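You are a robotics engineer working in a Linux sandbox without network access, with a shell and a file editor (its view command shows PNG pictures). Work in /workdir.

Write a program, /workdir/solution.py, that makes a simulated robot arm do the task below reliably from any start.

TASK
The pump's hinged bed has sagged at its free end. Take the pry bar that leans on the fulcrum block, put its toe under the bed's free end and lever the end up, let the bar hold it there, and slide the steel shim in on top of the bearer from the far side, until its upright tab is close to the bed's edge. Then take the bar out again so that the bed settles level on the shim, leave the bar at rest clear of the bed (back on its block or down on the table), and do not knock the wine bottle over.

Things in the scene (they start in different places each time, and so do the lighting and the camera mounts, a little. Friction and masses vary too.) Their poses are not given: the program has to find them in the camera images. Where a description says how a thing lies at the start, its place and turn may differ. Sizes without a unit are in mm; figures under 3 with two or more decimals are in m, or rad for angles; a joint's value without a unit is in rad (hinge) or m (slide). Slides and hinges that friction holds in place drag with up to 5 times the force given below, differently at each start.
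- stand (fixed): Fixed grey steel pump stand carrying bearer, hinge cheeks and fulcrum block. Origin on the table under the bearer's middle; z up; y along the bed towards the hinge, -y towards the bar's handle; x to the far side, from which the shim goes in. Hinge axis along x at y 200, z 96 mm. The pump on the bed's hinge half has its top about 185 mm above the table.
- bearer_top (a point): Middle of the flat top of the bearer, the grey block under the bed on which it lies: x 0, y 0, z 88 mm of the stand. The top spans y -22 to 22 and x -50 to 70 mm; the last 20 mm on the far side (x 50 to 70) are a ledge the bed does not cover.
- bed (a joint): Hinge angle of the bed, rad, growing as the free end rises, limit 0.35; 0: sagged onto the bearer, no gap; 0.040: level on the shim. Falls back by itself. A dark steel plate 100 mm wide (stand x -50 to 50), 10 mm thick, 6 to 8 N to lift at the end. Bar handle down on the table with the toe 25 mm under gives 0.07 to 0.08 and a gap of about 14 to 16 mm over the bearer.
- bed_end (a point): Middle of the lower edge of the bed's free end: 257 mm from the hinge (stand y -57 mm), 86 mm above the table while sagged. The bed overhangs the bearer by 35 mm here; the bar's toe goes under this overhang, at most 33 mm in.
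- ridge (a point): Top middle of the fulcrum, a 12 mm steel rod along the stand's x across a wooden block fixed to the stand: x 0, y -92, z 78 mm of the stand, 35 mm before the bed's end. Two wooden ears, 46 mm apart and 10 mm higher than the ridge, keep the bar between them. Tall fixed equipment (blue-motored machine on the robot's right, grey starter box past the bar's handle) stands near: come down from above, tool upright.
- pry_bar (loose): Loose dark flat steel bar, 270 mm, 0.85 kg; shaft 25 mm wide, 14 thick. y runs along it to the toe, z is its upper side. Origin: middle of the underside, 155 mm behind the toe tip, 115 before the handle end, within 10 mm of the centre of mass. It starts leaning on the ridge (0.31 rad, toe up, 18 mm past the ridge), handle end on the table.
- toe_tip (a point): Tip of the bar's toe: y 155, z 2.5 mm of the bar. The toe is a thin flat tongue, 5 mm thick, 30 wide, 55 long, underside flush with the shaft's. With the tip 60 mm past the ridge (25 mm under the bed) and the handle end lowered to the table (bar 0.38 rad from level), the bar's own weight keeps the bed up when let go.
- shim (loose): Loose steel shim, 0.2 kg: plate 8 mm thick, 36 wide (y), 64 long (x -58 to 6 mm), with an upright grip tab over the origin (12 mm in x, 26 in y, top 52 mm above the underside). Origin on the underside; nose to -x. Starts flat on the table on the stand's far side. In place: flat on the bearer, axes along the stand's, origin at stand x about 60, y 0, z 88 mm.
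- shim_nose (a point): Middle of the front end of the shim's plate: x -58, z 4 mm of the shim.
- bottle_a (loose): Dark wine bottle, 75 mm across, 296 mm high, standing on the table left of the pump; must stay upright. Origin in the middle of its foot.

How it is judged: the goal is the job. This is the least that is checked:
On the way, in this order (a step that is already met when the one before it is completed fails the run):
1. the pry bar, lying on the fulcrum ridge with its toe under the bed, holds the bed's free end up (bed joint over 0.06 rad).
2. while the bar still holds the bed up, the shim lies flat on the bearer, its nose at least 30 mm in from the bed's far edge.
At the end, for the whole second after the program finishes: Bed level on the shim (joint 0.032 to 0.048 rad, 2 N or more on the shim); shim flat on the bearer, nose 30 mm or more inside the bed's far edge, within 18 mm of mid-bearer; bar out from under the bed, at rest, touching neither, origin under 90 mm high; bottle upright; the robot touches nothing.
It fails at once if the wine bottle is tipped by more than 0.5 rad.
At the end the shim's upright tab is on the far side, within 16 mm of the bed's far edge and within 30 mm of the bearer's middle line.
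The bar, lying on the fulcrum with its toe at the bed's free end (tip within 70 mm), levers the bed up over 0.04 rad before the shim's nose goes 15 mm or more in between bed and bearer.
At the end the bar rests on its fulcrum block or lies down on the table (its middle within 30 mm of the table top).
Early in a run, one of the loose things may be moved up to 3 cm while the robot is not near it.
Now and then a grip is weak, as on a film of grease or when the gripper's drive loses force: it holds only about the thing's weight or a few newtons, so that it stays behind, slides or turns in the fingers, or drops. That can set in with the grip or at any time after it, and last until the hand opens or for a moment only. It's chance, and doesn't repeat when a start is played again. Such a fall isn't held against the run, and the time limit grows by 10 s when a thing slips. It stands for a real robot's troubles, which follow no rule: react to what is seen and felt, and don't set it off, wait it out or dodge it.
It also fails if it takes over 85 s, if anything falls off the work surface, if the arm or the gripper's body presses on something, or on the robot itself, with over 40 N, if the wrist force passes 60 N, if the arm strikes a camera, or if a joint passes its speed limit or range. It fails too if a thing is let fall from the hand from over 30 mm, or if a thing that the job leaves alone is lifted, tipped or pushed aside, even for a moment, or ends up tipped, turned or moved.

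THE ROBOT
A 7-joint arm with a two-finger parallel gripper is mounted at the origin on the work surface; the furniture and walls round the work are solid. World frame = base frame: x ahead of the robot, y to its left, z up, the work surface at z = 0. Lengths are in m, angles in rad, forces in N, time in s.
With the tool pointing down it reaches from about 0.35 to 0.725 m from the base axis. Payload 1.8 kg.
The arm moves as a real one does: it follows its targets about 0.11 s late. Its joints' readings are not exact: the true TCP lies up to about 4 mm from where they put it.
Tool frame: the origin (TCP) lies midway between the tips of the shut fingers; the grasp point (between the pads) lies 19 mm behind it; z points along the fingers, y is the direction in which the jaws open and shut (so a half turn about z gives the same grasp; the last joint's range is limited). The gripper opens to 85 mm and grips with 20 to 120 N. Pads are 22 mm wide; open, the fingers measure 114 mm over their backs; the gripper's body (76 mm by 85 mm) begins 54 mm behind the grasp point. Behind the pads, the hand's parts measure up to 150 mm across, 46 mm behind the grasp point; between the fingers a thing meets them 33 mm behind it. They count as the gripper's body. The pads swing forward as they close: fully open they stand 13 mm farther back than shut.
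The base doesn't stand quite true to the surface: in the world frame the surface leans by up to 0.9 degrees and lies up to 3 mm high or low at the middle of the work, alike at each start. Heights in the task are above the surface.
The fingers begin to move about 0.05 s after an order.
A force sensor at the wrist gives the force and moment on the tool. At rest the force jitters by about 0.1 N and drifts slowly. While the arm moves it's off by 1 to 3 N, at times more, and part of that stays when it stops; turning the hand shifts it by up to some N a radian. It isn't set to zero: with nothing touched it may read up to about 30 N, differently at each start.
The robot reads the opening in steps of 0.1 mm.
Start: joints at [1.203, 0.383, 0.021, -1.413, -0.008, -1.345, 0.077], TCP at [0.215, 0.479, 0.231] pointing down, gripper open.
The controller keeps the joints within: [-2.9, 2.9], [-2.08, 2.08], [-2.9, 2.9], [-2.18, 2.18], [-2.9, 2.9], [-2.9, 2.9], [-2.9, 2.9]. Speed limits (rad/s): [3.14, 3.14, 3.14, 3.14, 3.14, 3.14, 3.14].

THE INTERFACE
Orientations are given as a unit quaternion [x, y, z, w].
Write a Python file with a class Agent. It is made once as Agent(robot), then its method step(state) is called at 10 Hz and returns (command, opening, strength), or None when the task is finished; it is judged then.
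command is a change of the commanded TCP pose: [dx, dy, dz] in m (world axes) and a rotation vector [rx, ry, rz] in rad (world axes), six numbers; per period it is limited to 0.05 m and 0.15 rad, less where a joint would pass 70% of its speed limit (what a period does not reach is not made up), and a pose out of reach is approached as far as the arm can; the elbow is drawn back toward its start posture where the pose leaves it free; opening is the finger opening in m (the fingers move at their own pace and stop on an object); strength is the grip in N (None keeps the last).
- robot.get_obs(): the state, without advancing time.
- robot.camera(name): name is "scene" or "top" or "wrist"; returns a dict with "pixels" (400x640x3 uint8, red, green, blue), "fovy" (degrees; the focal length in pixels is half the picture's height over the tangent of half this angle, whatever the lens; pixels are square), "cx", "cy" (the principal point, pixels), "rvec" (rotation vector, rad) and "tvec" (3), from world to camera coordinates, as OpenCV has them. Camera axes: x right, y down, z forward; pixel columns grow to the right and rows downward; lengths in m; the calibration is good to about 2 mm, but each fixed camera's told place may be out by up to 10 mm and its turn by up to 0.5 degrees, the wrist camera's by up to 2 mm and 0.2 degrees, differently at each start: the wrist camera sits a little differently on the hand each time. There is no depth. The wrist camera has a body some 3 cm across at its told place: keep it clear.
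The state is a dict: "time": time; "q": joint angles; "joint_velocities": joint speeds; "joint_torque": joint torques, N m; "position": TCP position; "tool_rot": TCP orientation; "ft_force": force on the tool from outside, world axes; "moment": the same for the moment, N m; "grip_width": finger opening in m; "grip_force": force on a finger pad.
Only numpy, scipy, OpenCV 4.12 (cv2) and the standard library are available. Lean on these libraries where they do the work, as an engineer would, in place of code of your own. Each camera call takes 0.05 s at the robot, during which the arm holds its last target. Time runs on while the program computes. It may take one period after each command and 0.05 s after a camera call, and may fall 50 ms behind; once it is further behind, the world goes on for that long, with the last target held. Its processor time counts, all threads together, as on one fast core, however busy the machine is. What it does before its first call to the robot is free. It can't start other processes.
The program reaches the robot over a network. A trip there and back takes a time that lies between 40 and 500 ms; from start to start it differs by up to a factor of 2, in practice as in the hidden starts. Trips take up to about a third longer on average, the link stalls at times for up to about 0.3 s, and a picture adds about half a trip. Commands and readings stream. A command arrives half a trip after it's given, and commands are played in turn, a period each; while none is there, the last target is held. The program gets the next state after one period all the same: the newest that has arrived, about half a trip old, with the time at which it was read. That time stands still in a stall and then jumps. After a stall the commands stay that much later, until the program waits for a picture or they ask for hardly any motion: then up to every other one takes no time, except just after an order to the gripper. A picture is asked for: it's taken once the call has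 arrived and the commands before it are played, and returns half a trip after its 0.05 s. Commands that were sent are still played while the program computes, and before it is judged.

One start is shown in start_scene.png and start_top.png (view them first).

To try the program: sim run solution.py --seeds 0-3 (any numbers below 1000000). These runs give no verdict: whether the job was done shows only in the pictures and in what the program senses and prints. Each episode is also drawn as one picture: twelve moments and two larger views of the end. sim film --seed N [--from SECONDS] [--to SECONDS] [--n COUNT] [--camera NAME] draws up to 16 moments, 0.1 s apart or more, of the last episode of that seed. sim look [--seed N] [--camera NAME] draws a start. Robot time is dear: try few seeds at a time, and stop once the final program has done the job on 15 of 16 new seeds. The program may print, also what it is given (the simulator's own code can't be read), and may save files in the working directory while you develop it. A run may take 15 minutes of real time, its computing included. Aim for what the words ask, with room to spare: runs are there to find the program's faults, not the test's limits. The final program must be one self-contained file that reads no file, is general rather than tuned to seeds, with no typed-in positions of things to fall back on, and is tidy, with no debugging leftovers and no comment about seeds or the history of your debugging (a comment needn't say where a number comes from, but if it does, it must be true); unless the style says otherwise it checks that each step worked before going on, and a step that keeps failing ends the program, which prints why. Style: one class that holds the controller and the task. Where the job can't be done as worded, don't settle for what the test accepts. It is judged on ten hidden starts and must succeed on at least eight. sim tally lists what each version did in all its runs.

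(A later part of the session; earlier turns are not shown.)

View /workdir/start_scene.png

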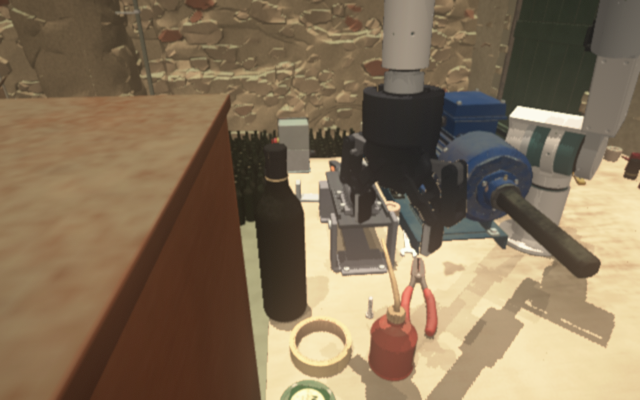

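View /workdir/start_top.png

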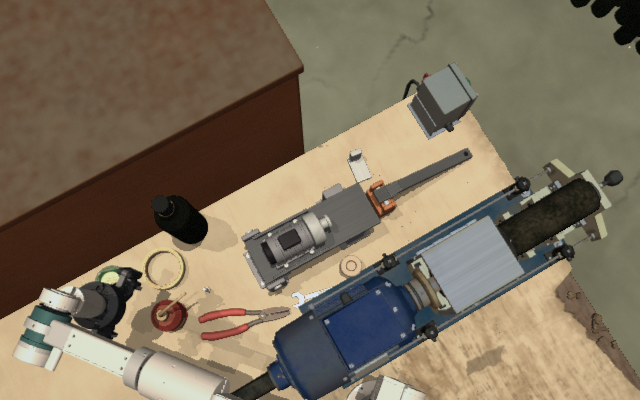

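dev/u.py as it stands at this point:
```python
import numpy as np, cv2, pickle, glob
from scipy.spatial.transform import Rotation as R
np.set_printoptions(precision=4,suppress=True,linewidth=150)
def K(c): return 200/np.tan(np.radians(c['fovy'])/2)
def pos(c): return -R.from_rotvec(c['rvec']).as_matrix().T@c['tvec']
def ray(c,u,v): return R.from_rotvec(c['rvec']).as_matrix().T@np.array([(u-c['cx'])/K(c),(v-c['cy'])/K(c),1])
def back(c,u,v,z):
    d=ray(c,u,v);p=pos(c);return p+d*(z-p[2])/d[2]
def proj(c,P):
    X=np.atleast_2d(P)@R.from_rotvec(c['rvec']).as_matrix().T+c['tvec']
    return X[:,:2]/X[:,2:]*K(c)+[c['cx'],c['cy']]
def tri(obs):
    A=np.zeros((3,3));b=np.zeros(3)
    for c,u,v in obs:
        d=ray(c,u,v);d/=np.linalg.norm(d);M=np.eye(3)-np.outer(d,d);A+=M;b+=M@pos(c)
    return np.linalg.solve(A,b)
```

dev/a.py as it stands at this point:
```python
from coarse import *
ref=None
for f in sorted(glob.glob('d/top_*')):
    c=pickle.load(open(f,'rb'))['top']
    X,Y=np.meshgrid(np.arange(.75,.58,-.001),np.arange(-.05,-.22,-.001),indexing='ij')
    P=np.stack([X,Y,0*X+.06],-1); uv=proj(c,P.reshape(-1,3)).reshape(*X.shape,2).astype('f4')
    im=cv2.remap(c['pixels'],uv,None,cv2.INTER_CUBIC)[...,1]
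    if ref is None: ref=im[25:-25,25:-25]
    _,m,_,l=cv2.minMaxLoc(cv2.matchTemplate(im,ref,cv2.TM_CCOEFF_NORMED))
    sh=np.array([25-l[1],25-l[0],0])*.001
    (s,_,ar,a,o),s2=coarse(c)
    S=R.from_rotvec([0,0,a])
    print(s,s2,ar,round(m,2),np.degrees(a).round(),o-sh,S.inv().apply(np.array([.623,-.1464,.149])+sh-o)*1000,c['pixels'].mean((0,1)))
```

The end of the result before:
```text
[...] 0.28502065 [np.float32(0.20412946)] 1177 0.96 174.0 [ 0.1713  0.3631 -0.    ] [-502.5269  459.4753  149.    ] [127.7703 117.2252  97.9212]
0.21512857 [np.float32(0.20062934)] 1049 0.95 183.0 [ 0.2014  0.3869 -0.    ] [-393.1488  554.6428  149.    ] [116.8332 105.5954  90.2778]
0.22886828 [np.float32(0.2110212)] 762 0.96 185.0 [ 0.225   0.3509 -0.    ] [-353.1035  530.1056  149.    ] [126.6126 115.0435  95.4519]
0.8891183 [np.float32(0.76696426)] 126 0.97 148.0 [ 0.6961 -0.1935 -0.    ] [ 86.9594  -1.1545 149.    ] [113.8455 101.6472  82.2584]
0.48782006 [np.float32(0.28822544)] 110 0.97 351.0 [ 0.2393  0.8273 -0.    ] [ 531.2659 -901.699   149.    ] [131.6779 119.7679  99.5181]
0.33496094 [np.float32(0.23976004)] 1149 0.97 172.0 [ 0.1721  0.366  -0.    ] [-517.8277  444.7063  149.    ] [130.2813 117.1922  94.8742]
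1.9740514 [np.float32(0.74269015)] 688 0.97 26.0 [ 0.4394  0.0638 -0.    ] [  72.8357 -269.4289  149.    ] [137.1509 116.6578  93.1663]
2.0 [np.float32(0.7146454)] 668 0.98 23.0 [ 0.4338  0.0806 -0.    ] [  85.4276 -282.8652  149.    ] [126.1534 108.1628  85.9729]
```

```bash
cd /workdir; cat > dev/a.py <<'E'
from u import *
top,a,o,log=pickle.load(open(sorted(glob.glob('d/w_*'))[-1],'rb'))
c=[l[0] for l in log]
S=R.from_rotvec([0,0,a])
off={4:(190,40,0,0),3:(200,130,900,0),1:(220,130,0,800),0:(220,90,900,800)}
def px(i,u,v): q=off[i]; return (c[i],q[0]+(u-q[2]+.5)/5-.5,q[1]+(v-q[3]+.5)/5-.5)
def T(n,*obs):
    P=tri([px(*b) for b in obs]); print(n,S.inv().apply(P-o)*1000,np.ravel([proj(c[b[0]],P)-px(*b)[1:] for b in obs]).round(1))
def B(n,i,u,v,z): print(n,S.inv().apply(back(*px(i,u,v),z)-o)*1000)
T('bed far',(4,805,148),(1,335,1185),(0,1322,1106),(3,990,683))
T('ledge',(1,95,1037),(0,1155,1000),(4,882,40))
T('block top +x+y',(4,643,260),(1,434,1200),(0,1386,1145))
T('block top +x-y',(1,684,1212),(0,1574,1160),(3,1146,205))
T('block bot +x-y',(1,658,1115),(0,1555,1108),(3,1200,126))
T('tip +x',(4,516,315),(1,462,1385),(0,1412,1262),(3,1235,528))
T('tip -x',(4,276,315),(0,1412,1384),(3,1446,525))
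T('ear -x+y',(4,136,325),(0,1418,1456),(3,1578,518))
T('ear -x-y',(4,152,565),(0,1547,1454))
for u,v in [(136,325),(150,565),(648,325),(648,565),(580,400),(205,400)]: B('ear',4,u,v,.090)
for u,v in [(198,258),(643,258),(230,568)]: B('blk',4,u,v,.052)
for u,v in [(232,390),(575,480)]: B('rod',4,u,v,.074)
ims=[]
for k in c:
    p=np.log(cv2.GaussianBlur(k['pixels'].astype('f4'),(0,0),.6)+8)
    ims.append(np.clip((p[...,0]-p[...,2])*400+60,0,255).astype('u1'))
cv2.imwrite('d/x.png',np.vstack([np.hstack(ims[i:i+2]) for i in range(0,6,2)]))
E
python3 dev/a.py
```

View /workdir/d/x.png

```text
bed far [ 46.1052 -63.7976  97.6361] [-2.4  0.4 -1.3  1.  -0.2 -0.6 -2.2 -1.2]
ledge [ 62.7759 -35.648   80.2852] [ 10.9   2.5   7.    2.    8.9 -27.9]
block top +x+y [ 29.0337 -77.5632  56.5698] [-0.5  0.6 -0.7  0.3  0.2 -0.5]
block top +x-y [  26.5177 -120.4112   58.9777] [-0.5  1.5 -0.1 -1.  -0.1 -0.8]
block bot +x-y [  26.9843 -121.1158    3.874 ] [-0.6  0.7 -0.2 -0.2 -0.6 -1. ]
tip +x [ 11.8172 -82.778   92.1918] [-3.2  0.9 -0.4  0.   0.1 -1.2 -1.   0.4]
tip -x [-16.8642 -82.5953  90.832 ] [-2.5  0.5 -0.2 -0.9 -0.8  0.1]
ear -x+y [-34.351  -83.7187  90.4242] [-3.1  0.5 -0.5 -0.7 -1.5 -0.4]
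ear -x-y [ -31.6488 -111.9966   97.2997] [-0.5  0.8 -0.4 -0.3]
ear [-32.5801 -83.4604  90.    ]
ear [ -33.4806 -112.9463   90.    ]
ear [ 29.6345 -83.6344  90.    ]
ear [  29.6248 -113.1714   90.    ]
ear [ 21.2494 -92.5751  90.    ]
ear [-24.9099 -92.4352  90.    ]
blk [-33.0874 -76.8944  52.    ]
blk [ 29.3923 -77.0564  52.    ]
blk [ -31.8612 -120.9349   52.    ]
rod [-24.9361 -92.8548  74.    ]
rod [  20.0484 -104.8032   74.    ]
```

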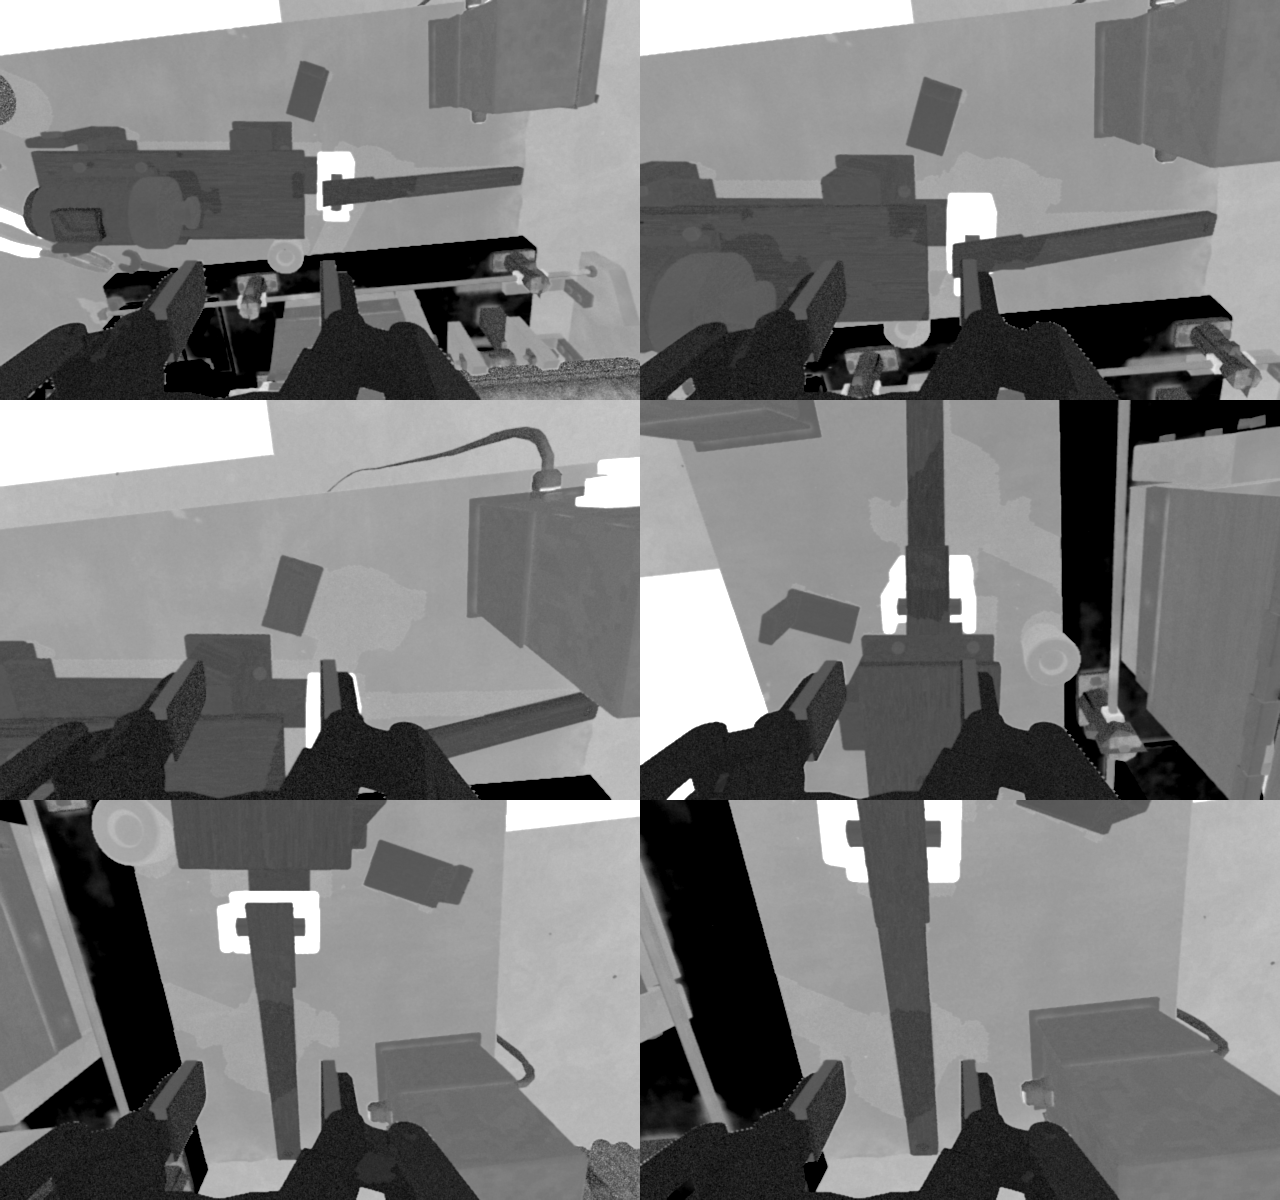

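```bash
cd /workdir; cat > solution.py <<'E'
"""Lever the pump's bed up with the pry bar, slide the shim in, take the bar out again.

The top camera finds the stand roughly. From then on the outlines of box models are fitted
to wrist pictures, before each action to aim it and after it to see whether it worked.
Poses are 4x4 matrices, lengths are in m and angles in rad.
"""
from itertools import product
from types import SimpleNamespace

import cv2
import numpy as np
from scipy.optimize import least_squares
from scipy.spatial.transform import Rotation

PERIOD = 0.1
TRIES = 4

# Boxes of each body in its own frame, as (low corner, high corner) in mm.
SHAPES = {name: np.array(boxes) / 1000 for name, boxes in {
    "bed": [((-50, -257, 0), (50, 0, 10))],
    "bearer": [((-50, -22, 6), (70, 22, 88))],
    "block": [((-31, -114, 0), (31, -70, 56)),
              ((-31, -107, 56), (-23, -77, 88)), ((23, -107, 56), (31, -77, 88))],
    "pump": [((-45, -170, 10), (45, 0, 92))],
    "bar": [((-12.5, -115, 0), (12.5, 100, 14)), ((-15, 100, 0), (15, 155, 5))],
    "shim": [((-58, -18, 0), (6, 18, 8)), ((-6, -13, 8), (6, 13, 52))],
}.items()}
STAND_BODIES = ("bed", "bearer", "block")
ROD_CENTRE, ROD_RADIUS = (0.0, -0.092, 0.072), 0.006
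HINGE, BED_LEVEL = (0.0, 0.200, 0.096), 0.040
BAR_LENGTH, BAR_TO_TIP, BAR_WIDTH = 0.270, 0.155, 0.025
TAB_THICKNESS = 0.012

# The scene estimate. Stand: pose in the world. Bed: hinge angle. Bar: sideways offset on the
# ridge, reach of the tip past the ridge, yaw, pitch relative to lying at rest, and height over
# the ridge. Shim: pose in the stand's frame.
FIELDS = ("x", "y", "z", "rx", "ry", "rz", "bed",
          "bar_x", "reach", "bar_yaw", "bar_pitch", "bar_z",
          "shim_x", "shim_y", "shim_z", "shim_rx", "shim_ry", "shim_rz")
STAND, BAR, SHIM = FIELDS[:6], FIELDS[7:12], FIELDS[12:]

# Expected errors of the fields that a fit is free to change.
STAND_FREE = dict(x=0.003, y=0.003, rz=0.005)
BAR_FREE = dict(bar_x=0.01, reach=0.01, bar_yaw=0.05)
SHIM_FREE = dict(shim_x=0.01, shim_y=0.01, shim_rz=0.2)

# TCP places in the stand's frame from which the wrist camera has a good view.
FAR_SIDE_VIEW = (0.075, -0.060, 0.215)
BAR_VIEW = (0.0, -0.150, 0.170)

REACH_IN, REACH_OUT = 0.062, 0.019      # tip past the ridge: holding the bed, and parked
PITCH_IN, PITCH_OUT = -0.07, 0.05       # bar's pitch while it slides in and out
BAR_GRASP_TILT = 0.37                   # keeps the hand clear of the starter box and the bed
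SHIM_GRASP_HEIGHT = 0.033               # fingertips stay above the raised bed
SHIM_SEAT = (0.060, 0.0, 0.088)
SHIM_ENTRY_X, SHIM_FLOAT = 0.140, 0.004
BAR_OPENING, SHIM_OPENING = 0.050, 0.036
GRIP_FORCE, FORCE_LIMIT = 25.0, 22.0


class Agent:
    def __init__(self, robot):
        cv2.setNumThreads(1)
        self.robot = robot
        self.state = None
        self.target = None          # commanded TCP pose
        self.opening = BAR_OPENING
        self.scene = dict.fromkeys(FIELDS, 0.0)
        self.script = self.task()

    def step(self, state):
        self.state = state
        try:
            return next(self.script, None)
        except RuntimeError as reason:
            print(f"Stopped at {state['time']:.1f} s: {reason}")
            return None

    # ---------------------------------------------------------------- task

    def task(self):
        self.target = self.tcp()
        yield from self.survey()
        yield from self.repeat("lever the bed up", self.lever_bed)
        yield from self.repeat("seat the shim", self.seat_shim)
        yield from self.repeat("take the bar out", self.withdraw_bar)
        self.report("job done")

    def repeat(self, name, attempt):
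        """Run an attempt until it reports no fault."""
        for _ in range(TRIES):
            fault = yield from attempt()
            self.report(f"{name}: {fault or 'ok'}")
            if not fault:
                return
        raise RuntimeError(f"could not {name}: {fault}")

    def report(self, text):
        print(f"{self.state['time']:5.1f} s  {text}")

    def survey(self):
        """Locate the stand: roughly from above, then from two wrist views."""
        self.scene["reach"] = REACH_OUT
        self.locate_stand(self.picture("top"))
        over_bottle = self.target.copy()
        over_bottle[2, 3] = 0.32
        over_stand = self.view_pose(FAR_SIDE_VIEW)
        over_stand[2, 3] = over_bottle[2, 3]
        yield from self.move(over_bottle, 0.2)
        yield from self.move(over_stand, 0.28)
        views = []
        for place in (FAR_SIDE_VIEW, BAR_VIEW):
            yield from self.move(self.view_pose(place))
            views.append((yield from self.look()))
        shifts = np.arange(-0.03, 0.031, 0.003)
        self.search(views, ("bed", "block"), x=self.scene["x"] + shifts, y=self.scene["y"] + shifts)
        self.fit(views, STAND_BODIES, x=0.01, y=0.01, z=0.005, rz=0.05)
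        self.locate_bar(views)
        match = self.fit(views, STAND_BODIES + ("bar",), x=0.01, y=0.01, z=0.005,
                         rx=0.004, ry=0.004, rz=0.05, **BAR_FREE)
        if match["block"] < 0.5:
            raise RuntimeError("the stand is not where the top camera showed it")
        self.inspect_bar(views[-1])

    def lever_bed(self):
        fault = yield from self.shift_bar(REACH_IN, PITCH_IN)
        if self.scene["reach"] > 0.055 and self.scene["bed"] > 0.062:
            return None
        return fault or f"the bed is only at {self.scene['bed']:.3f} rad"

    def withdraw_bar(self):
        fault = yield from self.shift_bar(REACH_OUT, PITCH_OUT)
        if self.scene["reach"] > 0.030:
            return fault or "the toe is still at the bed"
        if abs(self.scene["bed"] - BED_LEVEL) > 0.015:
            raise RuntimeError(f"the bed settled at {self.scene['bed']:.3f} rad, not level")
        return None

    def shift_bar(self, reach, pitch):
        """Raise the handle, slide the bar over the ridge, lay it down, and look at the result."""
        grasp = self.pose((0, 0, 0.007), (-BAR_GRASP_TILT, 0, 0)) @ self.hand((0, 0, -0.018))
        goal = self.bodies()["bar"] @ grasp
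        self.opening = BAR_OPENING
        yield from self.move(goal @ self.pose((0, 0, -0.04)))
        fault = yield from self.move(goal, 0.06, self.watch())
        fault = fault or (yield from self.grip(BAR_WIDTH))
        if not fault:
            fault = yield from self.swing_bar(BAR_WIDTH, pitch)
            if not fault:
                self.inspect_held_bar((yield from self.look()))
                fault = yield from self.swing_bar(BAR_WIDTH, pitch, reach=reach, bar_x=0, bar_yaw=0)
            if self.holds(BAR_WIDTH):
                yield from self.swing_bar(BAR_WIDTH)
        yield from self.release(BAR_OPENING)
        yield from self.rise(0.11)
        yield from self.move(self.view_pose(BAR_VIEW))
        self.inspect_bar((yield from self.look()))
        return fault

    def swing_bar(self, width, pitch=None, **fields):
        """Move the held bar along the ridge to a pitch, or without one down to rest."""
        grasp = np.linalg.inv(self.bodies()["bar"]) @ self.target
        start, end = dict(self.scene), {**self.scene, "bar_z": 0.0, **fields}
        end["bar_pitch"] = 0.0 if pitch is None else pitch - self.rest_pitch(end["reach"])

        def path(s):
            self.scene.update({k: start[k] + s * (end[k] - start[k]) for k in BAR})
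            return self.bodies()["bar"] @ grasp

        travel = np.linalg.norm((self.bodies(end)["bar"] - self.bodies()["bar"])[:3, 3])
        return (yield from self.follow(path, 0.3 + travel / 0.04, self.watch(width)))

    def seat_shim(self):
        fault = None
        yield from self.move(self.view_pose(FAR_SIDE_VIEW))
        view = yield from self.look()
        self.fit([view], STAND_BODIES, **STAND_FREE)
        self.locate_shim(view)
        fault = yield from self.pick_shim(view)
        fault = fault or (yield from self.insert_shim())
        yield from self.release(SHIM_OPENING)
        yield from self.rise(0.17)
        if fault:
            return fault
        view = yield from self.look()
        return self.inspect_seat(view)

    def pick_shim(self, overview):
        grasp = self.hand((0, 0, SHIM_GRASP_HEIGHT))
        self.opening = SHIM_OPENING
        yield from self.move(self.pose((0, 0, 0.10)) @ self.bodies()["shim"] @ grasp)
        self.fit([(yield from self.look())], ("shim",), **SHIM_FREE)
        goal = self.bodies()["shim"] @ grasp
        yield from self.move(self.pose((0, 0, 0.035)) @ goal)
        fault = yield from self.move(goal, 0.06, self.watch())
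        return fault or (yield from self.grip(TAB_THICKNESS))

    def insert_shim(self):
        x, y, z = SHIM_SEAT
        yield from self.carry_shim(0.1, shim_z=0.008)
        yield from self.carry_shim(0.1, shim_x=SHIM_ENTRY_X, shim_y=y, shim_rz=0)
        yield from self.carry_shim(0.1, shim_z=z + SHIM_FLOAT)
        view = yield from self.look()
        self.fit([view], STAND_BODIES, **STAND_FREE)
        self.fit([view], ("shim",), shim_z=0.005, shim_rx=0.05, **SHIM_FREE)
        level = dict(shim_y=y, shim_rx=0, shim_ry=0, shim_rz=0)
        yield from self.carry_shim(0.05, shim_z=z + SHIM_FLOAT, **level)
        fault = yield from self.carry_shim(0.05, shim_x=x)
        yield from self.carry_shim(0.02, shim_z=z)
        return fault

    def carry_shim(self, speed, **fields):
        grasp = np.linalg.inv(self.bodies()["shim"]) @ self.target
        self.scene.update(fields)
        return (yield from self.move(self.bodies()["shim"] @ grasp, speed, self.watch(TAB_THICKNESS)))

    # ---------------------------------------------------------------- motion

    def tcp(self):
        return self.pose(self.state["position"], Rotation.from_quat(self.state["tool_rot"]).as_rotvec())

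    def send(self, pose):
        turn = Rotation.from_matrix(pose[:3, :3] @ self.target[:3, :3].T).as_rotvec()
        command = np.r_[pose[:3, 3] - self.target[:3, 3], turn]
        self.target = pose
        return command, self.opening, GRIP_FORCE

    def hold(self, periods):
        for _ in range(periods):
            yield self.send(self.target)

    def follow(self, path, seconds, watch=None):
        """Run along path(0..1), easing in and out. Returns the fault that stopped it, if any."""
        count = int(np.ceil(seconds / PERIOD))
        for s in np.arange(1, count + 1) / count:
            yield self.send(path(s * s * (3 - 2 * s)))
            fault = watch and watch()
            if fault:
                return fault
        return None

    def move(self, goal, speed=0.15, watch=None):
        start = self.target
        shift = goal[:3, 3] - start[:3, 3]
        turn = Rotation.from_matrix(start[:3, :3].T @ goal[:3, :3]).as_rotvec()
        seconds = 0.2 + max(np.linalg.norm(shift) / speed, np.linalg.norm(turn) / 0.7)
        return (yield from self.follow(
            lambda s: self.pose(s * shift) @ start @ self.pose(turn=s * turn), seconds, watch))

    def rise(self, height):
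        goal = self.target.copy()
        goal[2, 3] = max(goal[2, 3], self.scene["z"] + height)
        yield from self.move(goal)

    def watch(self, width=None):
        """A check for a collision and, given its width, for the loss of the held thing."""
        tare = np.array(self.state["ft_force"])

        def check():
            if np.linalg.norm(self.state["ft_force"] - tare) > FORCE_LIMIT:
                return "the hand met resistance"
            if width and not self.holds(width):
                return "it slipped from the fingers"
            return None
        return check

    def holds(self, width):
        return abs(self.state["grip_width"] - width) < 0.005

    def grip(self, width):
        yield from self.hold(1)
        self.opening = 0.0
        for _ in range(25):
            before = self.state
            yield from self.hold(1)
            now = self.state
            still = now["time"] > before["time"] and abs(now["grip_width"] - before["grip_width"]) < 0.0003
            if still and now["grip_width"] < width + 0.005:
                break
        return None if self.holds(width) else "the fingers missed it"

    def release(self, opening):
        yield from self.hold(2)
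        self.opening = opening
        for _ in range(25):
            yield from self.hold(1)
            if self.state["grip_width"] > opening - 0.008:
                return
        raise RuntimeError("the hand does not open")

    # ---------------------------------------------------------------- geometry

    @staticmethod
    def pose(place=(0, 0, 0), turn=(0, 0, 0)):
        matrix = np.eye(4)
        matrix[:3, :3] = cv2.Rodrigues(np.array(turn, float))[0]
        matrix[:3, 3] = place
        return matrix

    @staticmethod
    def apply(pose, points):
        return points @ np.swapaxes(pose[..., :3, :3], -1, -2) + pose[..., None, :3, 3]

    def hand(self, place):
        """Tool pointing down with its jaws along x and its camera on the +y side."""
        return self.pose(place, (0, 0, np.pi / 2)) @ self.pose(turn=(np.pi, 0, 0))

    def view_pose(self, place):
        return self.bodies()["block"] @ self.hand(place)

    @staticmethod
    def rest_pitch(reach):
        """Pitch of the bar lying on the rod with its handle end on the table."""
        behind, height = BAR_LENGTH - reach, ROD_CENTRE[2]
        return np.arctan2(ROD_RADIUS, behind) + np.arcsin(height / np.hypot(behind, ROD_RADIUS))

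    def bodies(self, scene=None):
        """World pose of every body."""
        s = scene or self.scene

        def yaw_and_tilt(x, y, z, rx, ry, rz):
            return self.pose((x, y, z), (0, 0, rz)) @ self.pose(turn=(rx, ry, 0))

        stand = yaw_and_tilt(*(s[k] for k in STAND))
        bed = stand @ self.pose(HINGE, (BED_LEVEL - s["bed"], 0, 0))
        rod = yaw_and_tilt(s["bar_x"], *ROD_CENTRE[1:], self.rest_pitch(s["reach"]) + s["bar_pitch"], 0, s["bar_yaw"])
        bar = stand @ rod @ self.pose((0, s["reach"] - BAR_TO_TIP, ROD_RADIUS + s["bar_z"]))
        shim = stand @ yaw_and_tilt(*(s[k] for k in SHIM))
        return dict(bearer=stand, block=stand, bed=bed, pump=bed, bar=bar, shim=shim)

    # ---------------------------------------------------------------- perception

    def picture(self, name):
        """A camera view. Its warmth, log(red / blue), tells steel from wood even in shadow."""
        shot = self.robot.camera(name)
        rgb = cv2.GaussianBlur(shot["pixels"].astype(np.float32), (0, 0), 0.6) + 8
        red, green, blue = cv2.split(rgb)
        from_world = self.pose(shot["tvec"], shot["rvec"])
        return SimpleNamespace(
            layers=cv2.merge([np.log(red / blue), np.log(green)]), redness=red - green,
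            focal=len(rgb) / 2 / np.tan(np.radians(shot["fovy"]) / 2),
            centre=np.array([shot["cx"], shot["cy"]]), size=np.array(red.shape[::-1]),
            from_world=from_world, to_world=np.linalg.inv(from_world))

    def look(self):
        """Take a wrist picture at rest, and tie the commanded pose to the measured one."""
        yield from self.hold(3)
        view = self.picture("wrist")
        yield from self.hold(1)
        view.tool = self.target = self.tcp()
        gap = self.state["grip_width"] / 2
        half = [((-0.013, gap - 0.002, -0.045), (0.013, gap + 0.017, 0.002)),
                ((-0.022, gap - 0.002, -0.075), (0.022, gap + 0.040, -0.036))]
        half = np.array(half)
        view.hand = [*half, *np.sort(half * (1, -1, 1), axis=1), np.array([(-0.04, -0.08, -0.16), (0.04, 0.08, -0.07)])]
        return view

    def project(self, view, pose, points):
        local = self.apply(view.from_world @ pose, points)
        return view.centre + view.focal * local[..., :2] / local[..., 2:]

    @staticmethod
    def sample(view, pixels):
        return cv2.remap(view.layers, pixels.astype(np.float32), None, cv2.INTER_LINEAR,
                         borderMode=cv2.BORDER_REPLICATE)

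    @staticmethod
    def contrast(name, rise):
        """Edge strength from the layers' rise outwards: steel is cooler than its ground, wood warmer."""
        warmer = -rise[..., 0] if name == "block" else rise[..., 0]
        return np.maximum(warmer, 0) + 0.12 * np.abs(rise[..., 1])

    def outline(self, view, name, bodies):
        """Visible silhouette points of a body, and steps of one pixel outwards, in its frame."""
        pose = bodies[name]
        eye = (np.linalg.inv(pose) @ view.to_world)[:3, 3]
        points, normals = [], []
        for box, axis, i, j in product(SHAPES[name], range(3), (0, 1), (0, 1)):
            a, b = (axis + 1) % 3, (axis + 2) % 3
            facing = (eye < box[0], eye > box[1])
            if facing[i][a] == facing[j][b]:
                continue
            along = np.arange(box[0, axis] + 0.002, box[1, axis] - 0.001, 0.003)
            edge = np.empty((len(along), 3))
            edge[:, axis], edge[:, a], edge[:, b] = along, box[i, a], box[j, b]
            normal = np.cross(np.eye(3)[axis], edge[0] - eye)
            normal *= np.sign(normal @ (edge[0] - box.mean(0))) / np.linalg.norm(normal)
            points.append(edge)
            normals.append(np.tile(normal, (len(edge), 1)))
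        points = np.vstack(points)
        depth = self.apply(view.from_world @ pose, points)[:, 2:]
        steps = np.vstack(normals) * depth / view.focal
        pixels = self.project(view, pose, points)
        seen = (depth[:, 0] > 0) & np.all((pixels > 6) & (pixels < view.size - 7), axis=1)
        covers = [(other, bodies[other], SHAPES[other]) for other in SHAPES if other != "shim" or name == "shim"]
        for other, frame, boxes in covers + [("hand", view.tool, view.hand)]:
            relative = np.linalg.inv(frame) @ pose
            start = self.apply(relative, eye[None])
            rays = self.apply(relative, points + 1.5 * steps) - start
            crossings = (np.array(boxes)[:, :, None] - start) / rays
            enter, leave = crossings.min(1).max(-1), crossings.max(1).min(-1)
            seen &= ~np.any((enter < leave) & (leave > 0) & (enter < (np.inf if other == name else 1)), axis=0)
        return points[seen], steps[seen]

    def search(self, views, names, **ranges):
        """Set the scene to the grid point whose outlines lie best on edges. Returns its score."""
        grid = [dict(zip(ranges, values)) for values in product(*ranges.values())]
        bodies = self.bodies()
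        candidates = [self.bodies({**self.scene, **fields}) for fields in grid]
        score = sum(self.support(view, name, np.array([c[name] for c in candidates]), bodies)
                    for view, name in product(views, names))
        self.scene.update(grid[np.argmax(score)])
        return score.max()

    def support(self, view, name, poses, bodies):
        """Mean edge strength along a body's outline, for each of many poses."""
        points, steps = self.outline(view, name, bodies)
        if not len(points):
            return np.zeros(len(poses))
        outer, inner = (self.sample(view, self.project(view, poses, points + k * steps)) for k in (3, -3))
        return np.minimum(self.contrast(name, outer - inner), 0.3).mean(1)

    def edges(self, view, name, bodies, span):
        """For each outline point the strongest edge within span pixels across the outline."""
        points, steps = self.outline(view, name, bodies)
        if not len(points):
            return None
        pixels = self.project(view, bodies[name], points)
        across = self.project(view, bodies[name], points + steps) - pixels
        ahead = self.project(view, bodies[name], points + np.cross(steps, points - (np.linalg.inv(bodies[name]) @ view.to_world)[:3, 3])) - pixels
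        normals = ahead[:, ::-1] * (1, -1)
        normals *= (np.sign(np.sum(normals * across, 1)) / np.linalg.norm(normals, axis=1))[:, None]
        offsets = np.arange(-span - 1.5, span + 1.6, 0.5)
        profile = self.sample(view, pixels[:, None] + offsets[:, None] * normals[:, None])
        strength = self.contrast(name, profile[:, 4:] - profile[:, :-4])
        peak = strength[:, 1:-1].argmax(1) + 1
        low, top, high = (strength[np.arange(len(peak)), peak + k] for k in (-1, 0, 1))
        offset = offsets[peak + 2] + 0.25 * (high - low) / np.maximum(2 * top - low - high, 1e-6)
        weight = np.where((top > 0.03) & (top >= low) & (top >= high), np.minimum(top / 0.2, 1), 0)
        return SimpleNamespace(view=view, name=name, points=points, normals=normals, weight=weight,
                               found=pixels + np.clip(offset, -span, span)[:, None] * normals)

    def fit(self, views, names, **spread):
        """Refine the named fields. Returns for each body the share of its outline found on an edge."""
        prior = np.array([self.scene[k] for k in spread])
        sigma = np.array(list(spread.values()))

        def misses(group, bodies):
            pixels = self.project(group.view, bodies[group.name], group.points)
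            return np.sum((pixels - group.found) * group.normals, 1)

        def residuals(change):
            bodies = self.bodies({**self.scene, **dict(zip(spread, prior + change * sigma))})
            return np.concatenate([0.5 * change] + [g.weight * misses(g, bodies) for g in groups])

        change = np.zeros(len(spread))
        for span in (7, 4, 2):
            bodies = self.bodies()
            groups = [self.edges(view, name, bodies, span) for view, name in product(views, names)]
            groups = [g for g in groups if g]
            change = least_squares(residuals, change, loss="cauchy", f_scale=span / 4, ftol=1e-3, max_nfev=10).x
            self.scene.update(zip(spread, prior + change * sigma))
        bodies = self.bodies()
        hits = {name: [] for name in names}
        for g in groups:
            hits[g.name].extend((g.weight > 0) & (np.abs(misses(g, bodies)) < 1.5))
        return {name: sum(found) / max(len(found), 10) for name, found in hits.items()}

    def locate_stand(self, view):
        """Find the reddish block that has the dark bed on one side and the dark bar on the other."""
        spots = cv2.GaussianBlur(view.redness, (0, 0), 7) - cv2.GaussianBlur(view.redness, (0, 0), 20)
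        rows, cols = np.nonzero(spots == cv2.dilate(spots, np.ones((21, 21))))
        order = np.argsort(-spots[rows, cols])[:15]
        rays = np.c_[(np.c_[cols, rows][order] - view.centre) / view.focal, np.ones(len(order))]
        rays, eye = rays @ view.to_world[:3, :3].T, view.to_world[:3, 3]
        blocks = eye + rays * (0.06 - eye[2]) / rays[:, 2:]
        grid = list(product(blocks, np.radians(np.arange(0, 360, 1.5))))
        stands = np.array([self.pose(block, (0, 0, yaw)) for block, yaw in grid]) @ self.pose((0, 0.092, -0.06))
        bodies = self.bodies()

        def patch(name, xs, ys):
            points = np.array(list(product(xs, ys, [0.01])))
            return self.sample(view, self.project(view, stands @ bodies[name], points))

        length = np.linspace(-0.1, 0.08, 12)
        bed = patch("bed", np.linspace(-0.04, 0.04, 5), np.linspace(-0.245, -0.2, 4))
        bar = patch("bar", (-0.005, 0.005), length)
        table = patch("bar", (-0.028, 0.028), length)
        score = (2 * table.mean(1) - bed.mean(1) - bar.mean(1) - 2 * bed.std(1) - 2 * bar.std(1)).sum(1)
        best = np.argmax(score)
        if score[best] < 0.5:
            raise RuntimeError("the top camera does not show the stand with the bar on it")
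        self.scene.update(x=stands[best, 0, 3], y=stands[best, 1, 3], rz=grid[best][1])

    def locate_bar(self, views):
        self.scene.update(bar_pitch=0.0, bar_z=0.0)
        self.search(views, ("bar",), bar_x=np.linspace(-0.009, 0.009, 7), bar_yaw=np.linspace(-0.24, 0.24, 33))
        self.search(views, ("bar",), reach=np.arange(0.0, 0.072, 0.002))
        return self.fit(views, ("bar",), **BAR_FREE)["bar"]

    def inspect_bar(self, view):
        """Measure the resting bar and the bed's angle."""
        self.fit([view], ("block",), x=0.003, y=0.003)
        self.search([view], ("bed",), bed=np.arange(0.0, 0.11, 0.005))
        if self.locate_bar([view]) < 0.6:
            raise RuntimeError("the bar does not lie on the ridge")
        self.fit([view], STAND_BODIES + ("bar",), bed=0.02, **STAND_FREE, **BAR_FREE)

    def inspect_held_bar(self, view):
        self.fit([view], ("bar",), bar_x=0.003, bar_yaw=0.02, bar_pitch=0.1)

    def locate_shim(self, view):
        shifts = np.array([self.pose(self.bodies()["block"][:3, :2] @ shift) for shift in
                           product(np.arange(-0.08, 0.081, 0.004), np.arange(-0.12, 0.121, 0.004))])
        best = (-1, None)
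        for yaw in np.radians(np.arange(-180, 180, 12)):
            self.scene.update(zip(SHIM, (0.15, -0.06, 0, 0, 0, yaw)))
            bodies = self.bodies()
            poses = shifts @ bodies["shim"]
            score = self.support(view, "shim", poses, bodies)
            if score.max() > best[0]:
                x, y = (np.linalg.inv(bodies["block"]) @ poses[score.argmax()])[:2, 3]
                best = (score.max(), dict(shim_x=x, shim_y=y, shim_rz=yaw))
        self.scene.update(best[1])
        return self.fit([view], ("shim",), **SHIM_FREE)["shim"]

    def inspect_seat(self, view):
        self.fit([view], ("shim",), **SHIM_FREE)
        return None
E
cat > dev/log.py <<'E'

import pickle, time as _t
Base=Agent
class Agent(Base):
    def __init__(s, robot):
        s.L=dict(st=[],shots=[],fits=[]); s.name='/workdir/d/r_%d.pkl'%int(_t.time()*1000)
        class Rb:
            def camera(_,n):
                c=robot.camera(n); s.L['shots'].append((n,c)); return c
        super().__init__(Rb()); print(s.name)
    def picture(s,n):
        v=super().picture(n); v.idx=len(s.L['shots'])-1; return v
    def fit(s,views,names,**k):
        before=dict(s.scene); m=super().fit(views,names,**k)
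        s.L['fits'].append(([(v.idx,v.tool,v.hand) for v in views],names,k,before,dict(s.scene),m,s.state['time']))
        return m
    def step(s,st):
        try: out=super().step(st)
        except Exception:
            import traceback; print(traceback.format_exc()); out=None
        s.L['st'].append((st,s.target,s.opening))
        if out is None or st['time']>83 and not hasattr(s,'sv'): s.sv=1; pickle.dump(s.L,open(s.name,'wb'))
        return out
E
cat > dev/run.sh <<'E'
cd /workdir; cat solution.py dev/log.py > dev/logged.py; sim run dev/logged.py --seeds $1
E
cat > dev/off.py <<'E'
import sys; sys.path.insert(0,'/workdir')
from u import *
from solution import *
import time
class Rb:
    def camera(s,n): return s.c
rb=Rb()
def mkview(A,c,st):
    rb.c=c; A.state=st; A.target=A.tcp(); g=A.look()
    try:
        while 1: next(g)
    except StopIteration as e: v=e.value
    v.px=c['pixels']; return v
def fmt(s,keys=FIELDS): return ' '.join('%s=%.1f'%(k,s[k]*1000) for k in keys)
def draw(A,v,names,z=2):
    im=cv2.resize(v.px[...,::-1],None,fx=z,fy=z,interpolation=cv2.INTER_CUBIC); b=A.bodies()
    for n in names:
        p,_=A.outline(v,n,b)
        for q in A.project(v,b[n],p): cv2.circle(im,tuple(np.round((q+.5)*z-.5).astype(int)),1,dict(bed=(0,255,0),bearer=(255,0,255),block=(255,0,0)).get(n,(0,0,255)),-1)
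    return im
def sheet(ims,w=2):
    ims=ims+[ims[0]*0]*(-len(ims)%w)
    cv2.imwrite('/workdir/d/x.png',np.vstack([np.hstack(ims[i:i+w]) for i in range(0,len(ims),w)]))
E
cat > dev/a.py <<'E'
from off import *
for f in sorted(glob.glob('d/top_*')):
    A=Agent(rb); rb.c=pickle.load(open(f,'rb'))['top']; A.scene['reach']=.019; t=time.time(); A.locate_stand(A.picture('top')); print(fmt(A.scene,['x','y']),np.degrees(A.scene['rz']),time.time()-t)
top,a,o,log=pickle.load(open(sorted(glob.glob('d/w_*'))[-1],'rb'))
A=Agent(rb); rb.c=top;A.scene['reach']=.019; A.locate_stand(A.picture('top'))
V=[mkview(A,*l) for l in log]; views=[V[0],V[4]]; t=time.time()
sh=np.arange(-.03,.031,.003)
A.search(views,("bed","block"),x=A.scene['x']+sh,y=A.scene['y']+sh);print(fmt(A.scene,STAND),time.time()-t)
print(A.fit(views, STAND_BODIES, x=0.01, y=0.01, z=0.005, rz=0.05),fmt(A.scene,STAND),time.time()-t)
print(A.locate_bar(views),fmt(A.scene,BAR),time.time()-t)
print(A.fit(views, STAND_BODIES+("bar",), x=0.01, y=0.01, z=0.005,rx=.004,ry=.004, rz=0.05,**BAR_FREE),fmt(A.scene),time.time()-t)
print(A.locate_shim(V[0]),fmt(A.scene,SHIM),time.time()-t)
A.inspect_bar(V[4]);print(fmt(A.scene),time.time()-t)
sheet([draw(A,v,STAND_BODIES+('bar','shim'),1.5) for v in V])
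E
python3 dev/a.py
```

View /workdir/d/x.png

```text
x=185.8 y=16.0 282.0 0.24065017700195312
x=181.0 y=-10.1 274.5 0.22071385383605957
x=430.2 y=74.4 12.000000000000002 0.22601056098937988
x=432.8 y=97.4 29.999999999999996 0.22390317916870117
x=166.5 y=115.7 159.0 0.22617053985595703
x=175.6 y=-12.1 304.5 0.22890019416809082
x=127.9 y=95.6 271.5 0.22856545448303223
x=184.9 y=-9.2 304.5 0.22736144065856934
x=175.3 y=-5.2 265.5 0.22800874710083008
x=139.6 y=97.7 276.0 0.2252182960510254
x=180.5 y=-2.7 300.0 0.2274034023284912
x=174.5 y=-15.5 297.0 0.23124289512634277
x=155.8 y=10.0 z=0.0 rx=0.0 ry=0.0 rz=4921.8 0.17111849784851074
{'bed': np.float64(0.7777777777777778), 'bearer': 0.0, 'block': 0.0} x=137.9 y=7.5 z=0.6 rx=0.0 ry=0.0 rz=5228.3 0.31821346282958984
0.0 bar_x=-9.0 reach=0.0 bar_yaw=-240.0 bar_pitch=0.0 bar_z=0.0 0.4363131523132324
{'bed': 0.0, 'bearer': 0.0, 'block': 0.0, 'bar': 0.0} x=137.9 y=7.5 z=0.6 rx=0.0 ry=0.0 rz=5228.3 bed=0.0 bar_x=-9.0 reach=0.0 bar_yaw=-240.0 bar_pitch=0.0 bar_z=0.0 shim_x=0.0 shim_y=0.0 shim_z=0.0 shim_rx=0.0 shim_ry=0.0 shim_rz=0.0 0.575913667678833
0.0 shim_x=70.0 shim_y=-180.0 shim_z=0.0 shim_rx=0.0 shim_ry=0.0 shim_rz=-3141.6 1.5482637882232666
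Traceback (most recent call last):
  File "/workdir/dev/a.py", line 13, in <module>
    A.inspect_bar(V[4]);print(fmt(A.scene),time.time()-t)
    ~~~~~~~~~~~~~^^^^^^
  File "/workdir/solution.py", line 506, in inspect_bar
    raise RuntimeError("the bar does not lie on the ridge")
RuntimeError: the bar does not lie on the ridge
```

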